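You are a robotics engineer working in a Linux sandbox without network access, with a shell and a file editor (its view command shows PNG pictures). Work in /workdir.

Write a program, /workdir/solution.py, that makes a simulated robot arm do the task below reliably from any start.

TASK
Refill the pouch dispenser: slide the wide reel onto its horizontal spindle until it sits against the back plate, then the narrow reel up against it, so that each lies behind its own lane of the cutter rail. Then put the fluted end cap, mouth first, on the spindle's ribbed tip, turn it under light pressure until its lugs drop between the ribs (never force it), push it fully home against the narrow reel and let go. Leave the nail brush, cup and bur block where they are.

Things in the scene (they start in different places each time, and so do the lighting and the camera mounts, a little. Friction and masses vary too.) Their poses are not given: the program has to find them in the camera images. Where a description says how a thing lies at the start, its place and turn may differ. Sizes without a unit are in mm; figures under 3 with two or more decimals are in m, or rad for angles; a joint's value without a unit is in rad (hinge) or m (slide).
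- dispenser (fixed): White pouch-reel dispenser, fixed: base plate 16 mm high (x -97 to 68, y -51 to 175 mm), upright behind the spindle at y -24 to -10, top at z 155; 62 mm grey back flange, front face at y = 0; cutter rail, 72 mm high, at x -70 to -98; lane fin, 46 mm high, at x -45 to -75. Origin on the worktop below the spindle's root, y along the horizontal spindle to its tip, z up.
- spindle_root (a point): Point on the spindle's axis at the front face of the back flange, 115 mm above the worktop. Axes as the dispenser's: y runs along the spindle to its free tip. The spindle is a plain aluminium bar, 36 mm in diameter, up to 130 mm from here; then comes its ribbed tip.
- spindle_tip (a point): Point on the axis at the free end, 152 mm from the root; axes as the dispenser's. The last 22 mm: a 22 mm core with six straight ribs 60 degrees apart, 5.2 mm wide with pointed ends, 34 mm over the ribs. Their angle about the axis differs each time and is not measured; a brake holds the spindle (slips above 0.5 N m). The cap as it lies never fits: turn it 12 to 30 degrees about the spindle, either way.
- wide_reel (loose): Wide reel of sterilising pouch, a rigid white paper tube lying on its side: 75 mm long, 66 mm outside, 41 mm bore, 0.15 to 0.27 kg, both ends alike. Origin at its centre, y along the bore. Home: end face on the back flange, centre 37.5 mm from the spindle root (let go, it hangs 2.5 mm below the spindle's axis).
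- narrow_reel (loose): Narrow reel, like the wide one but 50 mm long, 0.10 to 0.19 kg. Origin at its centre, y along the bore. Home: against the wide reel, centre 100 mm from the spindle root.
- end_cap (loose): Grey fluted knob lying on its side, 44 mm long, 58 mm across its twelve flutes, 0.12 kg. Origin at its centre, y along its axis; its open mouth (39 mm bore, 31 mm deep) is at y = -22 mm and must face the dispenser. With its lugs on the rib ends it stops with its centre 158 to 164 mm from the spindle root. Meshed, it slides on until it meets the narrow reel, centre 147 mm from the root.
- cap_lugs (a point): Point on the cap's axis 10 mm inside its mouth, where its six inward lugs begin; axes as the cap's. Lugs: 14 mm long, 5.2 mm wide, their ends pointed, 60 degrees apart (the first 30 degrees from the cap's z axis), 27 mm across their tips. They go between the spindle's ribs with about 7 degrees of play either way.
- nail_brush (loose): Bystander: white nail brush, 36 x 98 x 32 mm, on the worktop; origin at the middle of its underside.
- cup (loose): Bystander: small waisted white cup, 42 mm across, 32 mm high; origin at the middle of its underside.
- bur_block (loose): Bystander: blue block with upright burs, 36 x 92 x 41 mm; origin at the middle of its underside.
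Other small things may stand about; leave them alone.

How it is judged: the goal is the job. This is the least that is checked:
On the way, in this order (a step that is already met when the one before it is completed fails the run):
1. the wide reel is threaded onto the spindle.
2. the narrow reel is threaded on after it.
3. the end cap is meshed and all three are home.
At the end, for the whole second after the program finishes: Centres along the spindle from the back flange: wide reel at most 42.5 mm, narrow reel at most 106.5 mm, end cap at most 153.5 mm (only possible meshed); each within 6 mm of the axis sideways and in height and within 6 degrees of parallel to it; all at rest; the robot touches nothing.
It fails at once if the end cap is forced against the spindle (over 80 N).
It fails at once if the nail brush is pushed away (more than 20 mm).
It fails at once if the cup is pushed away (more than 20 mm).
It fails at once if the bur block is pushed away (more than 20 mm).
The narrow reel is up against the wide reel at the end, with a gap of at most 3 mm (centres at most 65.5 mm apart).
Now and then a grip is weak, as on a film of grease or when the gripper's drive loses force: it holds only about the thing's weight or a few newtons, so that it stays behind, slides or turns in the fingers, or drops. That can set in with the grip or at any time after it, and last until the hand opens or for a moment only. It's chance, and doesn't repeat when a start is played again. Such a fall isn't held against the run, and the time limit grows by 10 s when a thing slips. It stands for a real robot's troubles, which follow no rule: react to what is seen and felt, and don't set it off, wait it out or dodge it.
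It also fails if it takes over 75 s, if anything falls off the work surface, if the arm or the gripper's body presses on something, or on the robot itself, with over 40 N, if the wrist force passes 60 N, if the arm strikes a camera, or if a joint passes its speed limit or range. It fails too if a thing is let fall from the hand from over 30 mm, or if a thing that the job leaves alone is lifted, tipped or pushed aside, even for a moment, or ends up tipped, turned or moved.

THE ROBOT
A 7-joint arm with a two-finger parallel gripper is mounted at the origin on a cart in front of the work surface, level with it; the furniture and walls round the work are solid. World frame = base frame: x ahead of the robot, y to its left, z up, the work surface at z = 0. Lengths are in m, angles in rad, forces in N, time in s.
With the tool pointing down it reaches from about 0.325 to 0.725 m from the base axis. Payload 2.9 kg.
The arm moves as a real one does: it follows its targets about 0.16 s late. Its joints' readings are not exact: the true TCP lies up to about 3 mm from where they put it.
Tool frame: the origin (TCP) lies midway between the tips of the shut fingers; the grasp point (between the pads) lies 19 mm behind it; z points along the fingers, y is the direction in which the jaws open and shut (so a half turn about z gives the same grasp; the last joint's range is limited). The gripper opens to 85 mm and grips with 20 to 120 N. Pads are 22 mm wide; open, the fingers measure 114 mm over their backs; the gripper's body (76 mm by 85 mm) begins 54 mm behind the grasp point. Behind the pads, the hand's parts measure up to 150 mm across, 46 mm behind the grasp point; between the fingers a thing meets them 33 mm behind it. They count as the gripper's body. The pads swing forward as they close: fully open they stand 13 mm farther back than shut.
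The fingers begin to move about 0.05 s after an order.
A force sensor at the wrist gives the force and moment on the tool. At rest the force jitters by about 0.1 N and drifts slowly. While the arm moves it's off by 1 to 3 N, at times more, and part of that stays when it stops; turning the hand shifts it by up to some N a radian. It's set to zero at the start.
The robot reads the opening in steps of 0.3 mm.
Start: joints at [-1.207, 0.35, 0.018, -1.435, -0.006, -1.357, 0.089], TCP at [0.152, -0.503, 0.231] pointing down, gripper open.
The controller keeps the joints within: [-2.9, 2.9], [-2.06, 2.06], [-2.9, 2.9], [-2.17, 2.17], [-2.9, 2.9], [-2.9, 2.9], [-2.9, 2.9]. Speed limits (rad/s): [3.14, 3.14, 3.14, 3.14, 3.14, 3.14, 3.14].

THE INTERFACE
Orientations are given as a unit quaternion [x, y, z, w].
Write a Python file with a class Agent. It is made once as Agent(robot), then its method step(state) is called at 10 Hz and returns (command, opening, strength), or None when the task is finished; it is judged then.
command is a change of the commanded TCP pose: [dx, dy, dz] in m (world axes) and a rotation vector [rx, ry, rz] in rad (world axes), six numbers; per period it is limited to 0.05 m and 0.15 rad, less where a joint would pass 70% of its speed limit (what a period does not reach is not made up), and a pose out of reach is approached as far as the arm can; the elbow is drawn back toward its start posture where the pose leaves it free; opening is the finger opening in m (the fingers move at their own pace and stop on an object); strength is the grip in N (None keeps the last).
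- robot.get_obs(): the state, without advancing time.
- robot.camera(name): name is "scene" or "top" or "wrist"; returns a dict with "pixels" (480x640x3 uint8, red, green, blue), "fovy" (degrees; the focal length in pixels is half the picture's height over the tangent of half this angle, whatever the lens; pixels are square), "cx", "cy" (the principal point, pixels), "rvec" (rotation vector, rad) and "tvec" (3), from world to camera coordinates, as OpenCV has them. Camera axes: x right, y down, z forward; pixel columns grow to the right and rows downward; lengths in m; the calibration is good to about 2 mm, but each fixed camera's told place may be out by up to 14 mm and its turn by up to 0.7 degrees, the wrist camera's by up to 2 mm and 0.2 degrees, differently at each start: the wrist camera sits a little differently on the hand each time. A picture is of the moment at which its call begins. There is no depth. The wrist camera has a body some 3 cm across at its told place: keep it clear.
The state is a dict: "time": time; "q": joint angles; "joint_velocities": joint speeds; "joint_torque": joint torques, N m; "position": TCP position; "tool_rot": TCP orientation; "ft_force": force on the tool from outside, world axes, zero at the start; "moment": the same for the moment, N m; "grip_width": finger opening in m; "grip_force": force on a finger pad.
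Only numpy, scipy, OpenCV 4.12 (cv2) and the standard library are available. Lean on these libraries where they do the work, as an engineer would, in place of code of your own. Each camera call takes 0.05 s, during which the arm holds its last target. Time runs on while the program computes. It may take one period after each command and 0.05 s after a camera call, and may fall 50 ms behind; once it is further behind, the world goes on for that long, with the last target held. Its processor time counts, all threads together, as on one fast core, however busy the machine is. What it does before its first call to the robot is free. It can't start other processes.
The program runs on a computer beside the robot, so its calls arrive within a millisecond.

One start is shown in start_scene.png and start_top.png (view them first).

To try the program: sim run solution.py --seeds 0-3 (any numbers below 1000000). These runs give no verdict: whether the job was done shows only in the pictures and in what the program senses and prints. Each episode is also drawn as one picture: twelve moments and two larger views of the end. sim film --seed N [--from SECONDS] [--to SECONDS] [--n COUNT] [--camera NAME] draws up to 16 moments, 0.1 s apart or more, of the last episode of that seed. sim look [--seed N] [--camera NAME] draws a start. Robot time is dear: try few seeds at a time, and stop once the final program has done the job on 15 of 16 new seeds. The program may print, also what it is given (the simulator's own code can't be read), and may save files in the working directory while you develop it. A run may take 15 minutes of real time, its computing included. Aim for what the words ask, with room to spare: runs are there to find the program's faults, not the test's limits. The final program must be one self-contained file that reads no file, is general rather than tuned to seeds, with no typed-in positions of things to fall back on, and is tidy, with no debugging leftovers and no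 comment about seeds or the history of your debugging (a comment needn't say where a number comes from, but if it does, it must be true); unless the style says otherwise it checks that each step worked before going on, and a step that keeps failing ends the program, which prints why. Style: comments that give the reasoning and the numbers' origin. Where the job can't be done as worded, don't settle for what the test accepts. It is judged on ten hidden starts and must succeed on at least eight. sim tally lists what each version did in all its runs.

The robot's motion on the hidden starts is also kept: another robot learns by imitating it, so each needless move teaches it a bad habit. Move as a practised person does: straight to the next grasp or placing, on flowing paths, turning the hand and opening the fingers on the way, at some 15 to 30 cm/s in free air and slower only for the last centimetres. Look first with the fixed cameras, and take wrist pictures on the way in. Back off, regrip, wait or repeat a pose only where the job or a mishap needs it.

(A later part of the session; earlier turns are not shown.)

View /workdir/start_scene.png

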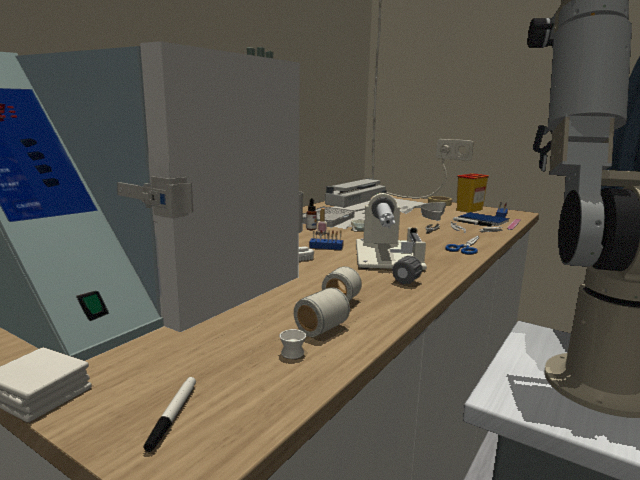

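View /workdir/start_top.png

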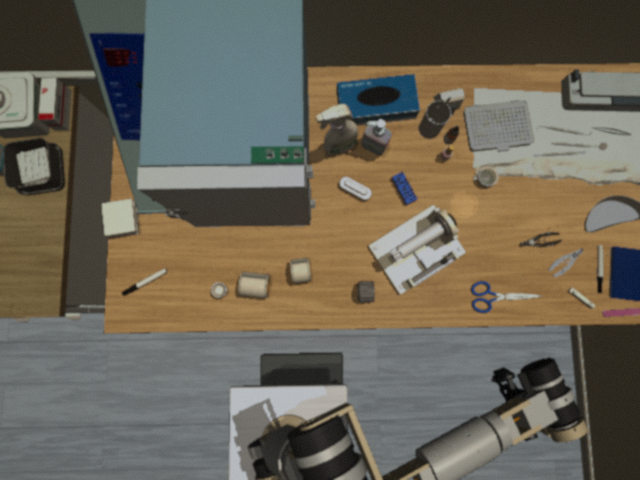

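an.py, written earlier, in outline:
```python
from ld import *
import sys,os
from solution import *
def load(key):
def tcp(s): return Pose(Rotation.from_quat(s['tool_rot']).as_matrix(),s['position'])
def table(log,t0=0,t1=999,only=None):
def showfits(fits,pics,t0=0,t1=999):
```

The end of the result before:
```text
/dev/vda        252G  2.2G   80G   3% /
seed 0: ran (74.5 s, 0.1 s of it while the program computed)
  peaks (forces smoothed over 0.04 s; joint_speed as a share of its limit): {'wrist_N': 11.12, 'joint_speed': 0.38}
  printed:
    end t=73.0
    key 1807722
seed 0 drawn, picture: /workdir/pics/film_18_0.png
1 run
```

```bash
cd /workdir; python3 - <<'E'
from an import *
log,fits,pics=load(1807722);table(log,0,24);showfits(fits,pics,0,24)
E
```

View /workdir/pics/film_18_0.png

```text
 0.05 pick/travel            p -373.0   86.8  228.6 cmd    0.0 off  0.0  0.0 roll   0.0 F   0.0  -0.0   0.0 w 85.5 g 0 cpu 106
 0.25 pick/travel            p -373.1   86.8  228.8 cmd    0.0 off  0.0  0.0 roll   0.0 F  -0.1  -0.1  -0.2 w 84.9 g 0 cpu 0
 0.35 pick/travel            p -370.4   86.8  230.6 cmd    0.0 off  0.0  0.0 roll   0.0 F  -0.9  -0.5   0.4 w 84.9 g 0 cpu 1
 0.45 pick/travel            p -356.3   89.2  231.3 cmd    0.0 off  0.0  0.0 roll   0.0 F  -1.2   0.1   0.6 w 84.9 g 0 cpu 0
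 0.55 pick/travel            p -328.8   90.9  230.7 cmd    0.0 off  0.0  0.0 roll   0.0 F   0.2   0.4  -0.9 w 84.9 g 0 cpu 1
 0.65 pick/travel            p -300.5   94.4  230.2 cmd    0.0 off  0.0  0.0 roll   0.0 F   0.1   1.0   0.1 w 84.9 g 0 cpu 0
 0.75 pick/travel            p -274.8   99.0  229.8 cmd    0.0 off  0.0  0.0 roll   0.0 F  -1.6   0.0   0.4 w 84.9 g 0 cpu 1
 0.85 pick/travel            p -250.7  104.0  229.1 cmd    0.0 off  0.0  0.0 roll   0.0 F  -0.4  -0.8   0.1 w 84.9 g 0 cpu 0
 0.95 pick/travel            p -225.7  109.7  228.4 cmd    0.0 off  0.0  0.0 roll   0.0 F  -0.7  -0.4  -0.6 w 84.9 g 0 cpu 1
 1.05 pick/travel            p -200.9  115.8  227.7 cmd    0.0 off  0.0  0.0 roll   0.0 F  -0.1   0.2   0.1 w 84.9 g 0 cpu 0
 1.15 pick/travel            p -176.3  122.6  226.8 cmd    0.0 off  0.0  0.0 roll   0.0 F   0.3  -0.1  -0.1 w 84.9 g 0 cpu 1
 1.30 pick/travel            p -139.8  134.1  225.4 cmd    0.0 off  0.0  0.0 roll   0.0 F  -1.0   0.3  -0.3 w 84.9 g 0 cpu 15
 1.45 pick/travel            p -111.2  144.6  223.9 cmd    0.0 off  0.0  0.0 roll   0.0 F  -0.5  -0.6  -0.2 w 84.9 g 0 cpu 15
 1.60 pick/travel            p  -82.2  157.3  222.1 cmd    0.0 off  0.0  0.0 roll   0.0 F  -0.1   0.7  -0.0 w 84.9 g 0 cpu 15
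 1.75 pick/travel            p  -47.4  168.2  219.8 cmd    0.0 off  0.0  0.0 roll   0.0 F   0.1   0.7  -0.6 w 84.9 g 0 cpu 16
 1.85 pick/travel            p  -25.2  182.0  218.1 cmd    0.0 off  0.0  0.0 roll   0.0 F   0.4  -0.4  -0.4 w 84.9 g 0 cpu 0
 1.95 pick/travel            p   -5.4  198.2  216.0 cmd    0.0 off  0.0  0.0 roll   0.0 F   0.6  -0.6  -0.6 w 84.9 g 0 cpu 0
 2.05 pick/travel            p   14.1  217.2  213.7 cmd    0.0 off  0.0  0.0 roll   0.0 F   1.0  -0.4   0.0 w 84.9 g 0 cpu 0
 2.15 pick/travel            p   31.3  238.2  211.1 cmd    0.0 off  0.0  0.0 roll   0.0 F  -0.1   0.7  -0.5 w 84.9 g 0 cpu 1
 2.25 pick/travel            p   45.5  260.6  208.4 cmd    0.0 off  0.0  0.0 roll   0.0 F   0.2  -0.1   0.7 w 84.9 g 0 cpu 1
 2.35 pick/travel            p   57.5  283.0  205.1 cmd    0.0 off  0.0  0.0 roll   0.0 F   0.3   0.3  -0.4 w 84.9 g 0 cpu 0
 2.45 pick/travel            p   67.7  304.6  200.5 cmd    0.0 off  0.0  0.0 roll   0.0 F   0.0   0.8  -0.2 w 84.9 g 0 cpu 0
 2.60 pick/travel            p   83.0  337.2  190.4 cmd    0.0 off  0.0  0.0 roll   0.0 F  -0.4   0.4  -0.6 w 84.9 g 0 cpu 19
 2.75 pick/travel            p   93.1  362.4  176.6 cmd    0.0 off  0.0  0.0 roll   0.0 F   0.4   0.5  -1.1 w 84.9 g 0 cpu 15
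 2.90 pick/travel            p  102.3  386.3  156.1 cmd    0.0 off  0.0  0.0 roll   0.0 F   0.8   1.0  -0.3 w 84.9 g 0 cpu 15
 3.05 pick/travel            p  107.0  397.8  127.4 cmd    0.0 off  0.0  0.0 roll   0.0 F   0.1   0.2   0.1 w 84.9 g 0 cpu 17
 3.20 pick/travel            p  107.8  399.9   94.8 cmd    0.0 off  0.0  0.0 roll   0.0 F  -0.4  -0.1  -0.7 w 84.9 g 0 cpu 16
 3.35 pick/travel            p  107.2  400.1   63.5 cmd    0.0 off  0.0  0.0 roll   0.0 F  -0.6  -0.6  -0.6 w 84.9 g 0 cpu 15
 3.45 pick/travel            p  106.6  400.0   47.6 cmd    0.0 off  0.0  0.0 roll   0.0 F  -0.5   0.3   0.5 w 84.9 g 0 cpu 0
 3.55 pick/travel            p  106.4  399.8   34.8 cmd    0.0 off  0.0  0.0 roll   0.0 F  -0.3   0.0  -1.0 w 84.9 g 0 cpu 0
 3.65 pick/wait              p  105.7  398.7   26.0 cmd    0.0 off  0.0  0.0 roll   0.0 F  -0.4   0.4  -0.9 w 84.9 g 0 cpu 0
 3.75 pick/wait              p  104.6  396.6   21.6 cmd    0.0 off  0.0  0.0 roll   0.0 F  -0.1   0.3  -0.6 w 84.9 g 0 cpu 0
 3.85 pick/close_on          p  103.1  395.4   19.3 cmd    0.0 off  0.0  0.0 roll   0.0 F  -0.2  -0.0  -0.0 w 84.9 g 0 cpu 0
 3.95 pick/close_on/wait     p  101.7  395.5   17.8 cmd    0.0 off  0.0  0.0 roll   0.0 F  -0.2   0.4  -0.2 w 79.3 g 0 cpu 0
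 4.05 pick/close_on/wait     p  101.6  395.6   16.9 cmd    0.0 off  0.0  0.0 roll   0.0 F   3.2   0.9   1.5 w 65.9 g 4 cpu 0
 4.15 carry/travel           p  102.3  394.2   32.3 cmd    0.0 off  0.0  0.0 roll   0.0 F  -0.2   1.0   2.5 w 65.3 g 30 cpu 0
 4.25 carry/travel           p  102.3  394.2   32.5 cmd    0.0 off  0.0  0.0 roll   0.0 F   0.0   0.1  -2.6 w 65.3 g 29 cpu 0
 4.35 carry/travel           p  101.2  394.5   35.0 cmd    0.0 off  0.0  0.0 roll   0.0 F  -0.5   0.2  -4.4 w 65.3 g 29 cpu 0
 4.50 carry/travel           p  101.2  392.2   53.2 cmd    0.0 off  0.0  0.0 roll   0.0 F  -0.3   0.1  -2.4 w 65.3 g 29 cpu 19
 4.65 carry/travel           p  101.7  391.9   76.8 cmd    0.0 off  0.0  0.0 roll   0.0 F  -0.1   0.1  -2.6 w 65.3 g 29 cpu 14
 4.80 carry/travel           p  101.5  391.0  100.0 cmd    0.0 off  0.0  0.0 roll   0.0 F  -0.3   1.1  -2.3 w 65.3 g 29 cpu 21
 4.95 carry/travel           p   94.0  382.2  114.6 cmd    0.0 off  0.0  0.0 roll   0.0 F   0.3   0.7  -2.1 w 65.3 g 29 cpu 13
 5.10 carry/travel           p   79.0  363.4  122.3 cmd    0.0 off  0.0  0.0 roll   0.0 F  -0.4   1.3  -3.0 w 65.3 g 29 cpu 11
 5.25 carry/travel           p   56.9  337.4  123.2 cmd    0.0 off  0.0  0.0 roll   0.0 F  -0.8  -0.8  -2.3 w 65.3 g 29 cpu 15
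 5.40 carry/travel           p   35.3  312.5  122.9 cmd    0.0 off  0.0  0.0 roll   0.0 F  -0.3   1.4  -3.3 w 65.3 g 29 cpu 10
 5.55 carry/travel           p   16.9  284.5  120.7 cmd    0.0 off  0.0  0.0 roll   0.0 F   0.6   0.9  -1.3 w 65.3 g 29 cpu 14
 5.70 carry/travel           p    3.7  253.5  120.1 cmd    0.0 off  0.0  0.0 roll   0.0 F  -1.0  -1.5  -2.0 w 65.3 g 29 cpu 14
 5.85 carry/travel           p    1.0  230.3  118.4 cmd    0.0 off  0.0  0.0 roll   0.0 F   0.4  -0.1  -2.6 w 65.3 g 29 cpu 18
 6.00 carry/travel           p   -1.0  209.7  117.0 cmd    0.0 off  0.0  0.0 roll   0.0 F   1.0   0.2  -2.0 w 65.3 g 29 cpu 19
 6.10 push                   p   -3.0  201.3  116.3 cmd  193.5 off  0.0  0.0 roll   0.0 F   0.0   0.0   0.0 w 65.3 g 29 cpu 0
 6.20 push                   p   -1.2  199.0  115.9 cmd  189.0 off  0.0  0.0 roll   0.0 F   0.9   0.6   0.0 w 65.3 g 29 cpu 0
 6.30 push                   p    0.1  196.4  115.7 cmd  184.5 off  0.0  0.0 roll   0.0 F   0.3   0.5  -0.1 w 65.3 g 29 cpu 0
 6.40 push                   p    1.6  193.2  115.5 cmd  180.0 off  0.0  0.0 roll   0.0 F   0.8   0.6  -0.3 w 65.3 g 29 cpu 0
 6.50 push                   p    1.4  188.6  115.4 cmd  175.5 off  0.0  0.0 roll   0.0 F   0.2   0.7  -0.2 w 65.3 g 29 cpu 0
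 6.60 push                   p    0.9  183.8  115.2 cmd  168.0 off  0.0  0.0 roll   0.0 F   0.6   0.5  -0.1 w 65.3 g 29 cpu 0
 6.70 push                   p    0.6  178.9  115.2 cmd  158.0 off  0.0  0.0 roll   0.0 F   1.4   0.7   0.1 w 65.3 g 29 cpu 0
 6.80 push                   p    0.5  172.3  115.2 cmd  148.0 off  0.0  0.0 roll   0.0 F   0.4   0.9  -0.2 w 65.3 g 29 cpu 0
 6.90 push                   p   -0.0  163.4  115.2 cmd  138.0 off  0.0  0.0 roll   0.0 F   0.5   0.8   1.0 w 65.3 g 29 cpu 0
 7.00 push                   p   -0.2  153.6  115.2 cmd  128.0 off  0.0  0.0 roll   0.0 F   0.8   0.8  -0.0 w 65.3 g 29 cpu 0
 7.10 push                   p   -0.3  143.7  115.2 cmd  118.0 off  0.0  0.0 roll   0.0 F   1.0   0.9   0.4 w 65.3 g 29 cpu 0
 7.20 push                   p   -0.3  133.7  115.2 cmd  108.0 off  0.0  0.0 roll   0.0 F   0.8   0.9  -0.1 w 65.3 g 29 cpu 0
 7.30 push                   p   -0.2  123.7  115.2 cmd   98.0 off  0.0  0.0 roll   0.0 F   0.7   0.4  -0.3 w 65.3 g 29 cpu 1
 7.40 push                   p   -0.1  113.7  115.3 cmd   88.0 off  0.0  0.0 roll   0.0 F   0.8   0.8   0.5 w 65.3 g 29 cpu 0
 7.50 push                   p   -0.2  103.7  115.2 cmd   78.0 off  0.0  0.0 roll   0.0 F   0.9   0.8   0.2 w 65.3 g 29 cpu 0
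 7.60 push                   p   -0.1   93.7  115.2 cmd   68.0 off  0.0  0.0 roll   0.0 F   1.0   0.7  -0.4 w 65.3 g 29 cpu 0
 7.70 push                   p   -0.1   83.7  115.3 cmd   58.3 off  0.0  0.0 roll   0.0 F   0.9   0.9  -0.5 w 65.3 g 29 cpu 0
 7.80 push                   p   -0.2   73.7  115.2 cmd   50.6 off  0.0  0.0 roll   0.0 F   1.2   0.9  -0.0 w 65.3 g 29 cpu 0
 7.90 push                   p   -0.2   64.2  115.2 cmd   45.0 off  0.0  0.0 roll   0.0 F   1.1   1.0   0.3 w 65.3 g 29 cpu 0
 8.00 push                   p   -0.6   55.7  115.1 cmd   41.3 off  0.0  0.0 roll   0.0 F   0.5   0.5  -0.0 w 65.3 g 29 cpu 0
 8.10 push                   p   -1.4   48.7  115.1 cmd   39.6 off  0.0  0.0 roll   0.0 F   2.1   1.2  -0.2 w 65.3 g 29 cpu 0
 8.20 push                   p   -1.4   44.1  115.0 cmd   38.8 off  0.0  0.0 roll   0.0 F   1.1   0.8  -0.2 w 65.3 g 29 cpu 1
 8.30 push                   p   -1.2   41.3  115.2 cmd   38.0 off  0.0  0.0 roll   0.0 F   0.9   0.3   0.0 w 65.3 g 29 cpu 0
 8.40 push                   p   -1.0   39.8  115.3 cmd   37.2 off  0.0  0.0 roll   0.0 F   0.6   0.5   0.2 w 65.3 g 29 cpu 1
 8.50 push                   p   -0.8   38.8  115.4 cmd   36.4 off  0.0  0.0 roll   0.0 F   0.9   0.6   0.0 w 65.3 g 29 cpu 0
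 8.60 push                   p   -0.4   38.1  115.3 cmd   35.6 off  0.0  0.0 roll   0.0 F   0.8   0.5  -0.1 w 65.3 g 29 cpu 0
 8.70 push                   p   -0.3   37.6  115.3 cmd   34.8 off  0.0  0.0 roll   0.0 F   0.8   0.8   0.0 w 65.3 g 29 cpu 0
 8.80 push                   p   -0.4   37.6  115.2 cmd   34.0 off  0.0  0.0 roll   0.0 F   0.7   2.0   0.2 w 65.3 g 29 cpu 0
 8.90 push                   p   -0.2   37.6  115.0 cmd   35.3 off  0.0  0.0 roll   0.0 F  -1.0   4.5   0.9 w 65.3 g 29 cpu 0
 9.00 push                   p    0.2   37.5  114.8 cmd   35.2 off  0.0  0.0 roll   0.0 F  -1.6   5.6   1.2 w 65.3 g 29 cpu 0
 9.10 push                   p    0.3   37.6  114.7 cmd   35.3 off  0.0  0.0 roll   0.0 F  -1.9   6.2   1.1 w 65.3 g 29 cpu 0
 9.20 push                   p    0.3   37.5  114.6 cmd   35.2 off -0.0  0.0 roll   0.0 F  -2.2   6.7   1.4 w 65.3 g 29 cpu 0
 9.30 push                   p    0.3   37.5  114.6 cmd   35.2 off -0.1  0.0 roll   0.0 F  -2.6   7.6   2.1 w 65.3 g 30 cpu 0
 9.40 push                   p    0.4   37.5  114.6 cmd   35.2 off -0.1  0.0 roll   0.0 F  -2.4   7.5   1.9 w 65.3 g 30 cpu 0
 9.50 push                   p    0.5   37.5  114.6 cmd   35.2 off -0.1  0.0 roll   0.0 F  -2.6   7.3   1.2 w 65.3 g 29 cpu 1
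 9.60 push                   p    0.5   37.5  114.5 cmd   35.2 off -0.2  0.1 roll   0.0 F  -2.7   8.0   1.9 w 65.3 g 29 cpu 0
 9.70 let_go/wait            p    0.6   37.5  114.5 cmd   35.2 off -0.2  0.1 roll   0.0 F  -3.0   8.3   2.2 w 65.3 g 30 cpu 0
 9.85 let_go/travel          p    1.0   35.9  114.9 cmd   35.2 off -0.2  0.1 roll   0.0 F   0.7   0.7   2.9 w 77.8 g 0 cpu 11
10.00 let_go/travel          p   -1.7   38.9  120.3 cmd   35.2 off -0.2  0.1 roll   0.0 F   1.1   1.2   0.7 w 84.9 g 0 cpu 13
10.15 let_go/travel          p   -5.6   57.8  140.1 cmd   35.2 off -0.2  0.1 roll   0.0 F   0.3   0.9   1.3 w 84.9 g 0 cpu 10
10.25 pick/travel            p    0.3   79.4  137.7 cmd   35.2 off -0.2  0.1 roll   0.0 F   0.1   1.1   2.5 w 84.9 g 0 cpu 0
10.35 pick/travel            p    3.1   96.5  146.0 cmd   35.2 off -0.2  0.1 roll   0.0 F   0.8   0.5   2.3 w 84.9 g 0 cpu 0
10.45 pick/travel            p    1.7  109.2  150.1 cmd   35.2 off -0.2  0.1 roll   0.0 F   0.7   1.3   2.0 w 84.9 g 0 cpu 0
10.55 pick/travel            p    1.7  121.6  151.5 cmd   35.2 off -0.2  0.1 roll   0.0 F   1.1   0.1   2.7 w 84.9 g 0 cpu 0
10.65 pick/travel            p    3.1  136.9  152.3 cmd   35.2 off -0.2  0.1 roll   0.0 F   0.1  -1.0   3.0 w 84.9 g 0 cpu 0
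10.75 pick/travel            p   12.2  158.5  152.0 cmd   35.2 off -0.2  0.1 roll   0.0 F   0.4  -0.5   2.9 w 84.9 g 0 cpu 0
10.85 pick/travel            p   21.0  181.7  151.5 cmd   35.2 off -0.2  0.1 roll   0.0 F   0.1  -0.0   1.6 w 84.9 g 0 cpu 0
10.95 pick/travel            p   29.4  205.1  150.7 cmd   35.2 off -0.2  0.1 roll   0.0 F   1.4  -0.5   2.1 w 84.9 g 0 cpu 1
11.05 pick/travel            p   37.2  228.1  149.7 cmd   35.2 off -0.2  0.1 roll   0.0 F   2.2   0.2   2.3 w 84.9 g 0 cpu 1
11.15 pick/travel            p   44.2  250.5  148.6 cmd   35.2 off -0.2  0.1 roll   0.0 F   0.3   0.8   1.7 w 84.9 g 0 cpu 0
11.25 pick/travel            p   51.5  273.0  147.4 cmd   35.2 off -0.2  0.1 roll   0.0 F   1.1   0.8   2.5 w 84.9 g 0 cpu 0
11.35 pick/travel            p   58.7  295.5  146.1 cmd   35.2 off -0.2  0.1 roll   0.0 F   0.4   0.5   2.5 w 84.9 g 0 cpu 0
11.45 pick/travel            p   65.5  317.5  144.7 cmd   35.2 off -0.2  0.1 roll   0.0 F   0.8  -0.1   1.2 w 84.9 g 0 cpu 1
11.55 pick/travel            p   72.2  339.5  143.1 cmd   35.2 off -0.2  0.1 roll   0.0 F   0.6   0.3   2.0 w 84.9 g 0 cpu 0
11.65 pick/travel            p   79.8  362.3  141.2 cmd   35.2 off -0.2  0.1 roll   0.0 F   1.3  -0.1   3.2 w 84.9 g 0 cpu 0
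11.75 pick/travel            p   87.3  385.1  138.9 cmd   35.2 off -0.2  0.1 roll   0.0 F   0.7  -0.7   2.5 w 84.9 g 0 cpu 2
11.85 pick/travel            p   94.7  407.8  136.2 cmd   35.2 off -0.2  0.1 roll   0.0 F   0.3  -0.1   2.8 w 84.9 g 0 cpu 0
11.95 pick/travel            p  102.0  430.1  132.9 cmd   35.2 off -0.2  0.1 roll   0.0 F   2.0  -0.8   1.9 w 84.9 g 0 cpu 0
12.10 pick/travel            p  113.0  463.0  127.4 cmd   35.2 off -0.2  0.1 roll   0.0 F   1.2   0.7   1.6 w 84.9 g 0 cpu 20
12.25 pick/travel            p  119.8  487.3  120.9 cmd   35.2 off -0.2  0.1 roll   0.0 F   1.5   1.0   2.1 w 84.9 g 0 cpu 13
12.40 pick/travel            p  123.7  507.2  109.0 cmd   35.2 off -0.2  0.1 roll   0.0 F   0.7   0.7   1.4 w 84.9 g 0 cpu 15
12.55 pick/travel            p  126.3  516.7   87.6 cmd   35.2 off -0.2  0.1 roll   0.0 F   1.6   1.2   2.6 w 84.9 g 0 cpu 19
12.70 pick/travel            p  126.1  518.4   60.2 cmd   35.2 off -0.2  0.1 roll   0.0 F   0.9  -0.3   1.8 w 84.9 g 0 cpu 23
12.80 pick/travel            p  125.7  518.4   45.6 cmd   35.2 off -0.2  0.1 roll   0.0 F   1.1   0.6   2.2 w 84.9 g 0 cpu 0
12.90 pick/travel            p  125.5  518.2   33.8 cmd   35.2 off -0.2  0.1 roll   0.0 F   0.9   0.3   1.7 w 84.9 g 0 cpu 0
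13.00 pick/wait              p  124.8  517.5   26.0 cmd   35.2 off -0.2  0.1 roll   0.0 F   1.1  -0.1   2.0 w 84.9 g 0 cpu 0
13.10 pick/close_on          p  124.3  516.8   22.3 cmd   35.2 off -0.2  0.1 roll   0.0 F   1.4   0.5   2.0 w 84.9 g 0 cpu 1
13.20 pick/close_on/wait     p  124.0  516.3   20.7 cmd   35.2 off -0.2  0.1 roll   0.0 F   1.1   0.3   2.4 w 79.3 g 0 cpu 1
13.30 pick/close_on/wait     p  123.9  516.3   19.8 cmd   35.2 off -0.2  0.1 roll   0.0 F   3.5  -1.3   3.9 w 65.9 g 3 cpu 0
13.40 carry/travel           p  123.7  516.0   33.6 cmd   35.2 off -0.2  0.1 roll   0.0 F   1.0   0.5  11.4 w 65.3 g 30 cpu 0
13.50 carry/travel           p  123.7  516.1   33.7 cmd   35.2 off -0.2  0.1 roll   0.0 F   1.1   0.6  11.3 w 65.3 g 30 cpu 0
< truncated lines 121-137 >
... -0.2  0.1 roll   0.0 F   0.9   0.4   1.4 w 65.0 g 36 cpu 25
16.10 push                   p   -5.0  190.9  116.0 cmd  180.5 off  0.0  0.0 roll   0.0 F   0.0   0.0   0.0 w 65.0 g 36 cpu 0
16.20 push                   p   -2.4  187.5  115.7 cmd  176.0 off  0.0  0.0 roll   0.0 F   0.3   1.1  -0.2 w 65.0 g 36 cpu 0
16.30 push                   p    0.5  184.6  115.5 cmd  171.5 off  0.0  0.0 roll   0.0 F   0.3   1.1   0.1 w 65.0 g 36 cpu 1
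16.40 push                   p    2.5  181.4  115.3 cmd  167.0 off  0.0  0.0 roll   0.0 F   0.4   1.8   0.3 w 65.0 g 36 cpu 0
16.50 push                   p    1.9  176.4  115.2 cmd  162.5 off  0.0  0.0 roll   0.0 F   0.6   1.3   0.2 w 65.0 g 36 cpu 0
16.60 push                   p    0.7  171.5  115.1 cmd  155.0 off  0.0  0.0 roll   0.0 F  -0.1   1.7   0.4 w 65.0 g 36 cpu 0
16.70 push                   p    0.3  166.0  115.2 cmd  145.0 off  0.0  0.0 roll   0.0 F   0.1   2.0   0.1 w 65.0 g 36 cpu 0
16.80 push                   p    0.3  159.2  115.3 cmd  135.0 off  0.0  0.0 roll   0.0 F   0.8   1.7   0.2 w 65.0 g 36 cpu 0
16.90 push                   p    0.0  150.3  115.3 cmd  125.0 off  0.0  0.0 roll   0.0 F   1.0   1.1   0.3 w 65.0 g 36 cpu 0
17.00 push                   p   -0.2  140.6  115.3 cmd  116.4 off  0.0  0.0 roll   0.0 F   0.3   1.2   0.3 w 65.0 g 36 cpu 0
17.10 push                   p   -0.3  130.8  115.2 cmd  109.8 off  0.0  0.0 roll   0.0 F   0.8   1.2   0.6 w 65.0 g 36 cpu 0
17.20 push                   p   -0.4  121.8  115.2 cmd  105.2 off  0.0  0.0 roll   0.0 F   0.5   0.9  -0.1 w 65.0 g 36 cpu 0
17.30 push                   p   -1.1  114.1  115.2 cmd  102.6 off  0.0  0.0 roll   0.0 F   0.1   1.5   0.1 w 65.0 g 36 cpu 0
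17.40 push                   p   -2.0  108.0  115.1 cmd  101.8 off  0.0  0.0 roll   0.0 F   1.8   2.2  -0.3 w 65.0 g 36 cpu 0
17.50 push                   p   -1.9  104.5  115.2 cmd  101.0 off  0.0  0.0 roll   0.0 F   0.3   1.1  -0.1 w 65.0 g 36 cpu 0
17.60 push                   p   -1.8  102.6  115.3 cmd  100.2 off  0.0  0.0 roll   0.0 F   0.1   1.3  -0.5 w 65.0 g 36 cpu 0
17.70 push                   p   -1.6  101.5  115.3 cmd   99.4 off  0.0  0.0 roll   0.0 F  -0.0   1.4  -0.1 w 65.0 g 36 cpu 0
17.80 push                   p   -1.1  100.8  115.3 cmd   98.6 off  0.0  0.0 roll   0.0 F   0.3   1.6   0.2 w 65.0 g 36 cpu 0
17.90 push                   p   -0.6  100.3  115.3 cmd   97.8 off  0.0  0.0 roll   0.0 F   0.4   1.6  -0.0 w 65.0 g 36 cpu 0
18.00 push                   p   -0.3  100.1  115.2 cmd   97.8 off  0.0  0.0 roll   0.0 F   0.0   3.1   0.8 w 65.0 g 36 cpu 0
18.10 push                   p    0.1  100.1  115.0 cmd   97.8 off  0.0  0.0 roll   0.0 F  -0.8   3.9   0.7 w 65.0 g 36 cpu 0
18.20 push                   p    0.8  100.1  114.9 cmd   97.8 off  0.0  0.0 roll   0.0 F  -1.0   3.8  -0.1 w 65.0 g 36 cpu 0
18.30 push                   p    1.4  100.1  115.0 cmd   97.8 off  0.0  0.0 roll   0.0 F  -0.7   3.6   0.2 w 65.0 g 36 cpu 0
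18.40 push                   p    1.4  100.1  114.9 cmd   97.8 off  0.0  0.0 roll   0.0 F  -1.1   4.7   1.0 w 65.0 g 36 cpu 0
18.50 push                   p    1.3  100.0  114.9 cmd   97.7 off  0.0  0.1 roll   0.0 F  -0.9   6.8   3.0 w 65.0 g 36 cpu 0
18.60 push                   p    1.4  100.0  114.7 cmd   97.7 off  0.0  0.1 roll   0.0 F  -1.0   7.5   3.1 w 65.0 g 36 cpu 0
18.70 let_go/wait            p    1.4  100.0  114.6 cmd   97.7 off  0.0  0.1 roll   0.0 F  -0.9   8.3   3.0 w 65.0 g 36 cpu 0
18.85 let_go/travel          p    1.0   97.1  115.4 cmd   97.7 off  0.0  0.1 roll   0.0 F   0.5   1.0   2.0 w 77.5 g 0 cpu 13
19.00 let_go/travel          p   -3.2   99.5  121.4 cmd   97.7 off  0.0  0.1 roll   0.0 F  -0.4   0.5   0.5 w 84.9 g 0 cpu 14
19.15 let_go/travel          p   -1.9  121.5  140.4 cmd   97.7 off  0.0  0.1 roll   0.0 F  -0.1   1.0   1.8 w 84.9 g 0 cpu 14
19.25 pick/travel            p    4.9  142.4  142.3 cmd   97.7 off  0.0  0.1 roll   0.0 F   1.9   3.1   1.8 w 84.9 g 0 cpu 0
19.35 pick/travel            p    3.4  157.3  151.0 cmd   97.7 off  0.0  0.1 roll   0.0 F  -0.3   1.2   0.9 w 79.6 g 0 cpu 0
19.50 pick/travel            p    3.5  173.7  155.9 cmd   97.7 off  0.0  0.1 roll   0.0 F   0.2   1.7   1.7 w 78.1 g 0 cpu 27
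19.65 pick/travel            p    5.3  187.1  154.7 cmd   97.7 off  0.0  0.1 roll   0.0 F   0.3   2.1   1.8 w 78.1 g 0 cpu 17
19.80 pick/travel            p   11.3  200.8  149.1 cmd   97.7 off  0.0  0.1 roll   0.0 F  -0.1   1.7   1.4 w 78.1 g 0 cpu 19
19.95 pick/travel            p   23.0  216.6  141.4 cmd   97.7 off  0.0  0.1 roll   0.0 F  -0.3   0.7   2.0 w 78.1 g 0 cpu 24
20.10 pick/travel            p   32.9  229.1  125.3 cmd   97.7 off  0.0  0.1 roll   0.0 F   0.6  -0.1   1.2 w 78.1 g 0 cpu 21
20.25 pick/travel            p   37.0  235.4  101.5 cmd   97.7 off  0.0  0.1 roll   0.0 F   0.6   1.1   1.2 w 78.1 g 0 cpu 21
20.40 pick/travel            p   38.0  236.5   74.2 cmd   97.7 off  0.0  0.1 roll   0.0 F   0.8   1.1   1.7 w 78.1 g 0 cpu 20
20.55 pick/travel            p   37.2  236.7   47.4 cmd   97.7 off  0.0  0.1 roll   0.0 F   0.5   0.7   1.0 w 78.1 g 0 cpu 21
20.65 pick/travel            p   36.8  236.9   33.8 cmd   97.7 off  0.0  0.1 roll   0.0 F   0.8   0.7   1.5 w 78.1 g 0 cpu 2
20.75 pick/wait              p   36.5  237.6   22.5 cmd   97.7 off  0.0  0.1 roll   0.0 F  -0.0   1.5   0.8 w 78.1 g 0 cpu 0
20.85 pick/wait              p   36.0  237.9   16.1 cmd   97.7 off  0.0  0.1 roll   0.0 F   0.5   0.9   1.7 w 78.1 g 0 cpu 0
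20.95 pick/close_on          p   35.7  238.0   13.4 cmd   97.7 off  0.0  0.1 roll   0.0 F   0.4   1.3   1.4 w 78.1 g 0 cpu 1
21.05 pick/close_on/wait     p   35.5  238.1   12.2 cmd   97.7 off  0.0  0.1 roll   0.0 F   0.4   1.3   1.5 w 72.2 g 0 cpu 0
21.15 pick/close_on/wait     p   35.7  237.9   11.7 cmd   97.7 off  0.0  0.1 roll   0.0 F   2.1   1.8   2.6 w 58.2 g 1 cpu 0
21.25 carry/travel           p   35.8  237.7   29.8 cmd   97.7 off  0.0  0.1 roll   0.0 F   0.8   1.5   6.7 w 57.6 g 28 cpu 2
21.35 carry/travel           p   35.9  237.7   29.8 cmd   97.7 off  0.0  0.1 roll   0.0 F   0.4   1.2   7.0 w 57.6 g 28 cpu 0
21.45 carry/travel           p   34.2  239.5   30.5 cmd   97.7 off  0.0  0.1 roll   0.0 F   0.1   1.5  -1.4 w 57.6 g 27 cpu 0
21.60 carry/travel           p   31.5  241.2   47.9 cmd   97.7 off  0.0  0.1 roll   0.0 F   0.6   1.3   0.8 w 57.6 g 27 cpu 22
21.75 carry/travel           p   32.4  240.2   72.2 cmd   97.7 off  0.0  0.1 roll   0.0 F   0.9   2.3   0.5 w 57.6 g 27 cpu 23
21.90 carry/travel           p   32.1  240.0   96.3 cmd   97.7 off  0.0  0.1 roll   0.0 F   0.1   1.4   1.2 w 57.6 g 27 cpu 19
22.05 carry/travel           p   29.2  239.9  111.8 cmd   97.7 off  0.0  0.1 roll   0.0 F   0.3   1.5   0.7 w 57.6 g 27 cpu 20
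22.20 carry/travel           p   25.0  237.6  119.9 cmd   97.7 off  0.0  0.1 roll   0.0 F   0.8   1.6   0.8 w 57.6 g 27 cpu 16
22.35 carry/travel           p   15.0  237.5  119.7 cmd   97.7 off  0.0  0.1 roll   0.0 F   0.6   2.2   0.2 w 57.6 g 27 cpu 17
22.50 carry/travel           p    6.9  233.8  117.1 cmd   97.7 off  0.0  0.1 roll   0.0 F   0.5   1.8   0.3 w 57.6 g 27 cpu 19
22.65 carry/travel           p    0.5  226.5  116.3 cmd   97.7 off  0.0  0.1 roll   0.0 F  -1.1   2.7   1.1 w 57.6 g 27 cpu 19
22.80 carry/travel           p    0.6  211.6  116.1 cmd   97.7 off  0.0  0.1 roll   0.0 F   1.1   2.0   0.2 w 57.6 g 27 cpu 18
22.95 carry/travel           p   -1.8  192.2  115.7 cmd   97.7 off  0.0  0.1 roll   0.0 F   0.3   1.7   0.4 w 57.6 g 27 cpu 20
23.05 push                   p   -4.5  183.8  115.5 cmd  178.0 off  0.0  0.0 roll   0.0 F   0.0   0.0   0.0 w 57.6 g 27 cpu 0
23.15 push                   p   -1.4  182.7  115.2 cmd  173.5 off  0.0  0.0 roll   0.0 F   1.7   1.1  -0.7 w 57.6 g 27 cpu 0
23.25 push                   p    2.3  181.9  115.3 cmd  169.0 off  0.0  0.0 roll   0.0 F   1.4   0.9  -0.3 w 57.6 g 27 cpu 0
23.35 push                   p    2.4  177.9  115.3 cmd  166.0 off  0.0  0.0 roll   0.0 F   1.9   1.1  -0.5 w 57.6 g 27 cpu 0
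23.45 push                   p    1.1  172.9  115.2 cmd  165.0 off  0.0  0.0 roll   0.0 F   1.4   0.9  -0.4 w 57.6 g 27 cpu 0
23.55 push                   p   -0.1  168.7  115.2 cmd  164.2 off  0.0  0.0 roll   0.0 F   2.0   0.6  -0.5 w 57.6 g 27 cpu 0
23.65 push                   p   -1.6  165.7  115.2 cmd  163.4 off  0.0  0.0 roll   0.0 F   1.2   0.6  -0.7 w 57.6 g 27 cpu 0
23.75 push                   p   -2.6  163.8  115.2 cmd  162.6 off  0.0  0.0 roll   0.0 F   0.7   0.5  -0.5 w 57.6 g 27 cpu 1
23.85 push                   p   -1.1  163.8  115.3 cmd  161.8 off  0.1  0.0 roll   0.0 F   1.9   0.9  -0.6 w 57.6 g 27 cpu 0
23.95 push                   p   -0.1  163.6  115.3 cmd  161.0 off  0.1  0.0 roll   0.0 F   1.9   0.7  -0.7 w 57.6 g 27 cpu 0
0 0.00 find_dispenser [ 459.9 -280.9    0. ] 25.51 sup 0.87 doubt 1.11
0 0.00 find_part [452.6 -13.9  33. ] 42.7 sup 0.83 doubt 1.92
0 0.00 find_part [417.3 104.5  33. ] 164.6 sup 0.79 doubt 1.66
0 0.00 find_part [ 454.5 -185.4   29. ] -1.1 sup 0.77 doubt 1.61
1 1.25 sight_dispenser [ 458.2 -275.7   -0. ] 25.61 sup 0.96 doubt 1.96
2 1.40 sight_dispenser [ 458.3 -275.3    0. ] 25.84 sup 1.00 doubt 1.98
3 1.55 sight_dispenser [ 456.3 -275.9   -0.2] 25.79 sup 0.89 doubt 1.98
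4 1.70 sight_dispenser [ 456.1 -275.8    0. ] 25.61 sup 0.99 doubt 1.23
5 2.55 sight_lying [445.6 -10.9  33.6] 40.1 sup 0.98 doubt 0.81
6 2.70 sight_lying [445.  -11.1  33.1] 40.1 sup 0.97 doubt 0.76
7 2.85 sight_lying [444.5 -11.2  32.4] 40.1 sup 0.93 doubt 0.69
8 3.00 sight_lying [444.2 -11.5  31.3] 40.1 sup 0.89 doubt 0.62
9 3.15 sight_lying [444.1 -12.1  31.7] 40.1 sup 0.90 doubt 0.46
10 3.30 sight_lying [444.2 -12.7  32.3] 40.0 sup 0.96 doubt 0.32
11 4.45 sight_held [  2.2   0.4 -14.7] pitch -0.0 sup 0.97 doubt 0.45
12 4.60 sight_held [  2.2   0.4 -14.8] pitch -0.0 sup 0.94 doubt 0.47
13 4.75 sight_held [  2.4   0.3 -15.6] pitch -0.1 sup 0.96 doubt 0.44
14 4.90 sight_held [  2.3   0.3 -15.5] pitch -0.1 sup 0.95 doubt 0.45
15 5.05 sight_held [  2.3   0.3 -15.6] pitch -0.1 sup 0.94 doubt 0.45
16 5.20 sight_held [  2.2   0.4 -14.9] pitch -0.1 sup 0.94 doubt 0.57
17 5.35 sight_held [  2.2   0.3 -14.7] pitch -0.0 sup 0.97 doubt 0.42
18 5.50 sight_held [  2.2   0.4 -14.7] pitch 0.0 sup 0.93 doubt 0.41
19 5.65 sight_held [  2.2   0.4 -14.6] pitch 0.1 sup 0.81 doubt 0.41
19 5.65 sight_dispenser [ 454.4 -277.6   -1. ] 25.59 sup 0.95 doubt 0.75
20 5.80 sight_held [  2.2   0.3 -14.6] pitch 0.0 sup 0.92 doubt 0.42
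20 5.80 sight_dispenser [ 454.3 -276.7   -1. ] 25.57 sup 0.95 doubt 0.48
21 5.95 sight_held [  2.2   0.4 -14.6] pitch 0.0 sup 0.97 doubt 0.41
21 5.95 sight_dispenser [ 454.5 -276.6   -0.9] 25.57 sup 0.98 doubt 0.46
25 12.05 sight_lying [409.1 106.2  33. ] -21.8 sup 0.98 doubt 1.06
26 12.20 sight_lying [409.  106.1  32.8] -21.9 sup 0.98 doubt 0.65
27 12.35 sight_lying [408.7 105.9  32.7] -21.7 sup 0.98 doubt 0.56
28 12.50 sight_lying [408.7 105.6  32.6] -21.8 sup 1.00 doubt 0.46
29 12.65 sight_lying [408.6 105.3  32.8] -21.9 sup 1.00 doubt 0.34
30 13.70 sight_held [  0.8   0.3 -13.4] pitch -0.1 sup 0.99 doubt 0.53
31 13.85 sight_held [  0.7   0.4 -13.3] pitch -0.1 sup 0.98 doubt 0.53
32 14.00 sight_held [  0.7   0.4 -13.3] pitch -0.1 sup 0.98 doubt 0.53
33 14.15 sight_held [  0.7   0.4 -13.3] pitch -0.1 sup 0.99 doubt 0.53
34 14.30 sight_held [  0.7   0.4 -13.5] pitch -0.2 sup 0.99 doubt 0.56
35 14.45 sight_held [  0.8   0.4 -13.5] pitch -0.2 sup 0.98 doubt 0.57
36 14.60 sight_held [  0.8   0.5 -13.6] pitch -0.2 sup 0.97 doubt 0.56
37 14.75 sight_held [  0.7   0.4 -11.9] pitch -0.5 sup 0.93 doubt 0.58
38 14.90 sight_held [ 0.5  0.3 -9.7] pitch -1.0 sup 0.77 doubt 0.54
39 15.05 sight_held [ 0.5  0.2 -9.5] pitch -1.3 sup 0.95 doubt 0.55
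40 15.20 sight_held [ 0.5  0.3 -9.7] pitch -1.5 sup 0.94 doubt 0.56
41 15.35 sight_held [ 0.5  0.3 -9.8] pitch -1.6 sup 0.97 doubt 0.52
42 15.50 sight_held [ 0.5  0.3 -9.9] pitch -1.7 sup 0.96 doubt 0.52
43 15.65 sight_held [  0.7   0.3 -10.2] pitch -1.6 sup 0.81 doubt 0.50
43 15.65 sight_dispenser [ 454.6 -277.5   -1. ] 25.55 sup 0.97 doubt 0.59
44 15.80 sight_held [  0.6   0.3 -10.1] pitch -1.6 sup 0.84 doubt 0.52
44 15.80 sight_dispenser [ 454.5 -276.8   -0.9] 25.54 sup 0.98 doubt 0.48
45 15.95 sight_held [  0.5   0.3 -10. ] pitch -1.6 sup 0.97 doubt 0.50
45 15.95 sight_dispenser [ 454.6 -276.6   -0.9] 25.57 sup 0.98 doubt 0.48
49 19.45 sight_lying [ 450.4 -183.9   30.4] -2.2 sup 0.98 doubt 0.88
49 19.45 sight_lying [ 450.2 -186.7   29.3] 177.9 sup 0.78 doubt 1.16
50 19.60 sight_lying [ 450.4 -183.9   30.6] -2.2 sup 0.97 doubt 0.88
50 19.60 sight_lying [ 450.2 -187.    30.2] 177.8 sup 0.74 doubt 1.14
51 19.75 sight_lying [ 450.4 -183.7   30.3] -2.4 sup 0.99 doubt 0.87
51 19.75 sight_lying [ 450.2 -186.8   30. ] 177.3 sup 0.72 doubt 1.14
52 19.90 sight_lying [ 450.3 -183.5   30. ] -2.0 sup 0.97 doubt 0.86
52 19.90 sight_lying [ 450.2 -186.3   29.7] 178.3 sup 0.68 doubt 1.13
53 20.05 sight_lying [ 450.2 -183.4   29.7] -2.2 sup 0.98 doubt 0.85
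53 20.05 sight_lying [ 450.1 -186.4   30. ] 177.8 sup 0.65 doubt 1.09
54 20.20 sight_lying [ 450.1 -183.4   29.4] -2.3 sup 0.97 doubt 0.74
54 20.20 sight_lying [ 449.8 -186.6   30. ] 177.6 sup 0.61 doubt 0.95
55 20.35 sight_lying [ 449.8 -183.6   28.9] -2.3 sup 0.94 doubt 0.60
55 20.35 sight_lying [ 449.6 -187.    29.4] 177.7 sup 0.64 doubt 0.77
56 20.50 sight_lying [ 449.6 -183.9   28.9] -2.4 sup 0.92 doubt 0.44
56 20.50 sight_lying [ 449.4 -187.4   29.1] 177.4 sup 0.62 doubt 0.57
57 21.55 sight_held [  0.7   0.3 -18. ] pitch -0.0 sup 0.80 doubt 0.40
57 21.55 sight_dispenser [ 454.9 -277.4   -0.9] 25.58 sup 0.97 doubt 1.92
58 21.70 sight_held [  0.8   0.4 -18.1] pitch -0.1 sup 0.79 doubt 0.39
58 21.70 sight_dispenser [ 454.8 -277.2   -0.9] 25.56 sup 0.98 doubt 1.94
59 21.85 sight_held [  0.7   0.4 -18.1] pitch -0.1 sup 0.77 doubt 0.40
59 21.85 sight_dispenser [ 454.9 -276.9   -0.9] 25.58 sup 0.98 doubt 1.96
60 22.00 sight_held [  0.8   0.4 -18.2] pitch -0.2 sup 0.80 doubt 0.39
60 22.00 sight_dispenser [ 455.  -276.8   -0.9] 25.61 sup 0.97 doubt 1.96
61 22.15 sight_held [  0.8   0.5 -18.3] pitch -0.2 sup 0.84 doubt 0.38
61 22.15 sight_dispenser [ 454.9 -276.6   -0.9] 25.63 sup 1.00 doubt 1.97
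62 22.30 sight_held [  0.9   0.5 -18.4] pitch -0.2 sup 0.84 doubt 0.37
62 22.30 sight_dispenser [ 454.7 -276.5   -1.1] 25.65 sup 0.95 doubt 0.60
63 22.45 sight_held [  0.9   0.6 -18.4] pitch -0.3 sup 0.84 doubt 0.37
63 22.45 sight_dispenser [ 454.5 -276.6   -1. ] 25.64 sup 0.96 doubt 0.45
64 22.60 sight_held [  0.9   0.6 -18.5] pitch -0.3 sup 0.84 doubt 0.37
64 22.60 sight_dispenser [ 454.4 -276.6   -0.9] 25.64 sup 0.96 doubt 0.45
65 22.75 sight_held [  1.    0.6 -18.6] pitch -0.4 sup 0.86 doubt 0.37
65 22.75 sight_dispenser [ 454.4 -276.7   -0.9] 25.62 sup 0.93 doubt 0.45
66 22.90 sight_held [  1.    0.6 -18.6] pitch -0.4 sup 0.86 doubt 0.36
66 22.90 sight_dispenser [ 454.5 -276.5   -0.9] 25.62 sup 0.82 doubt 0.49
```

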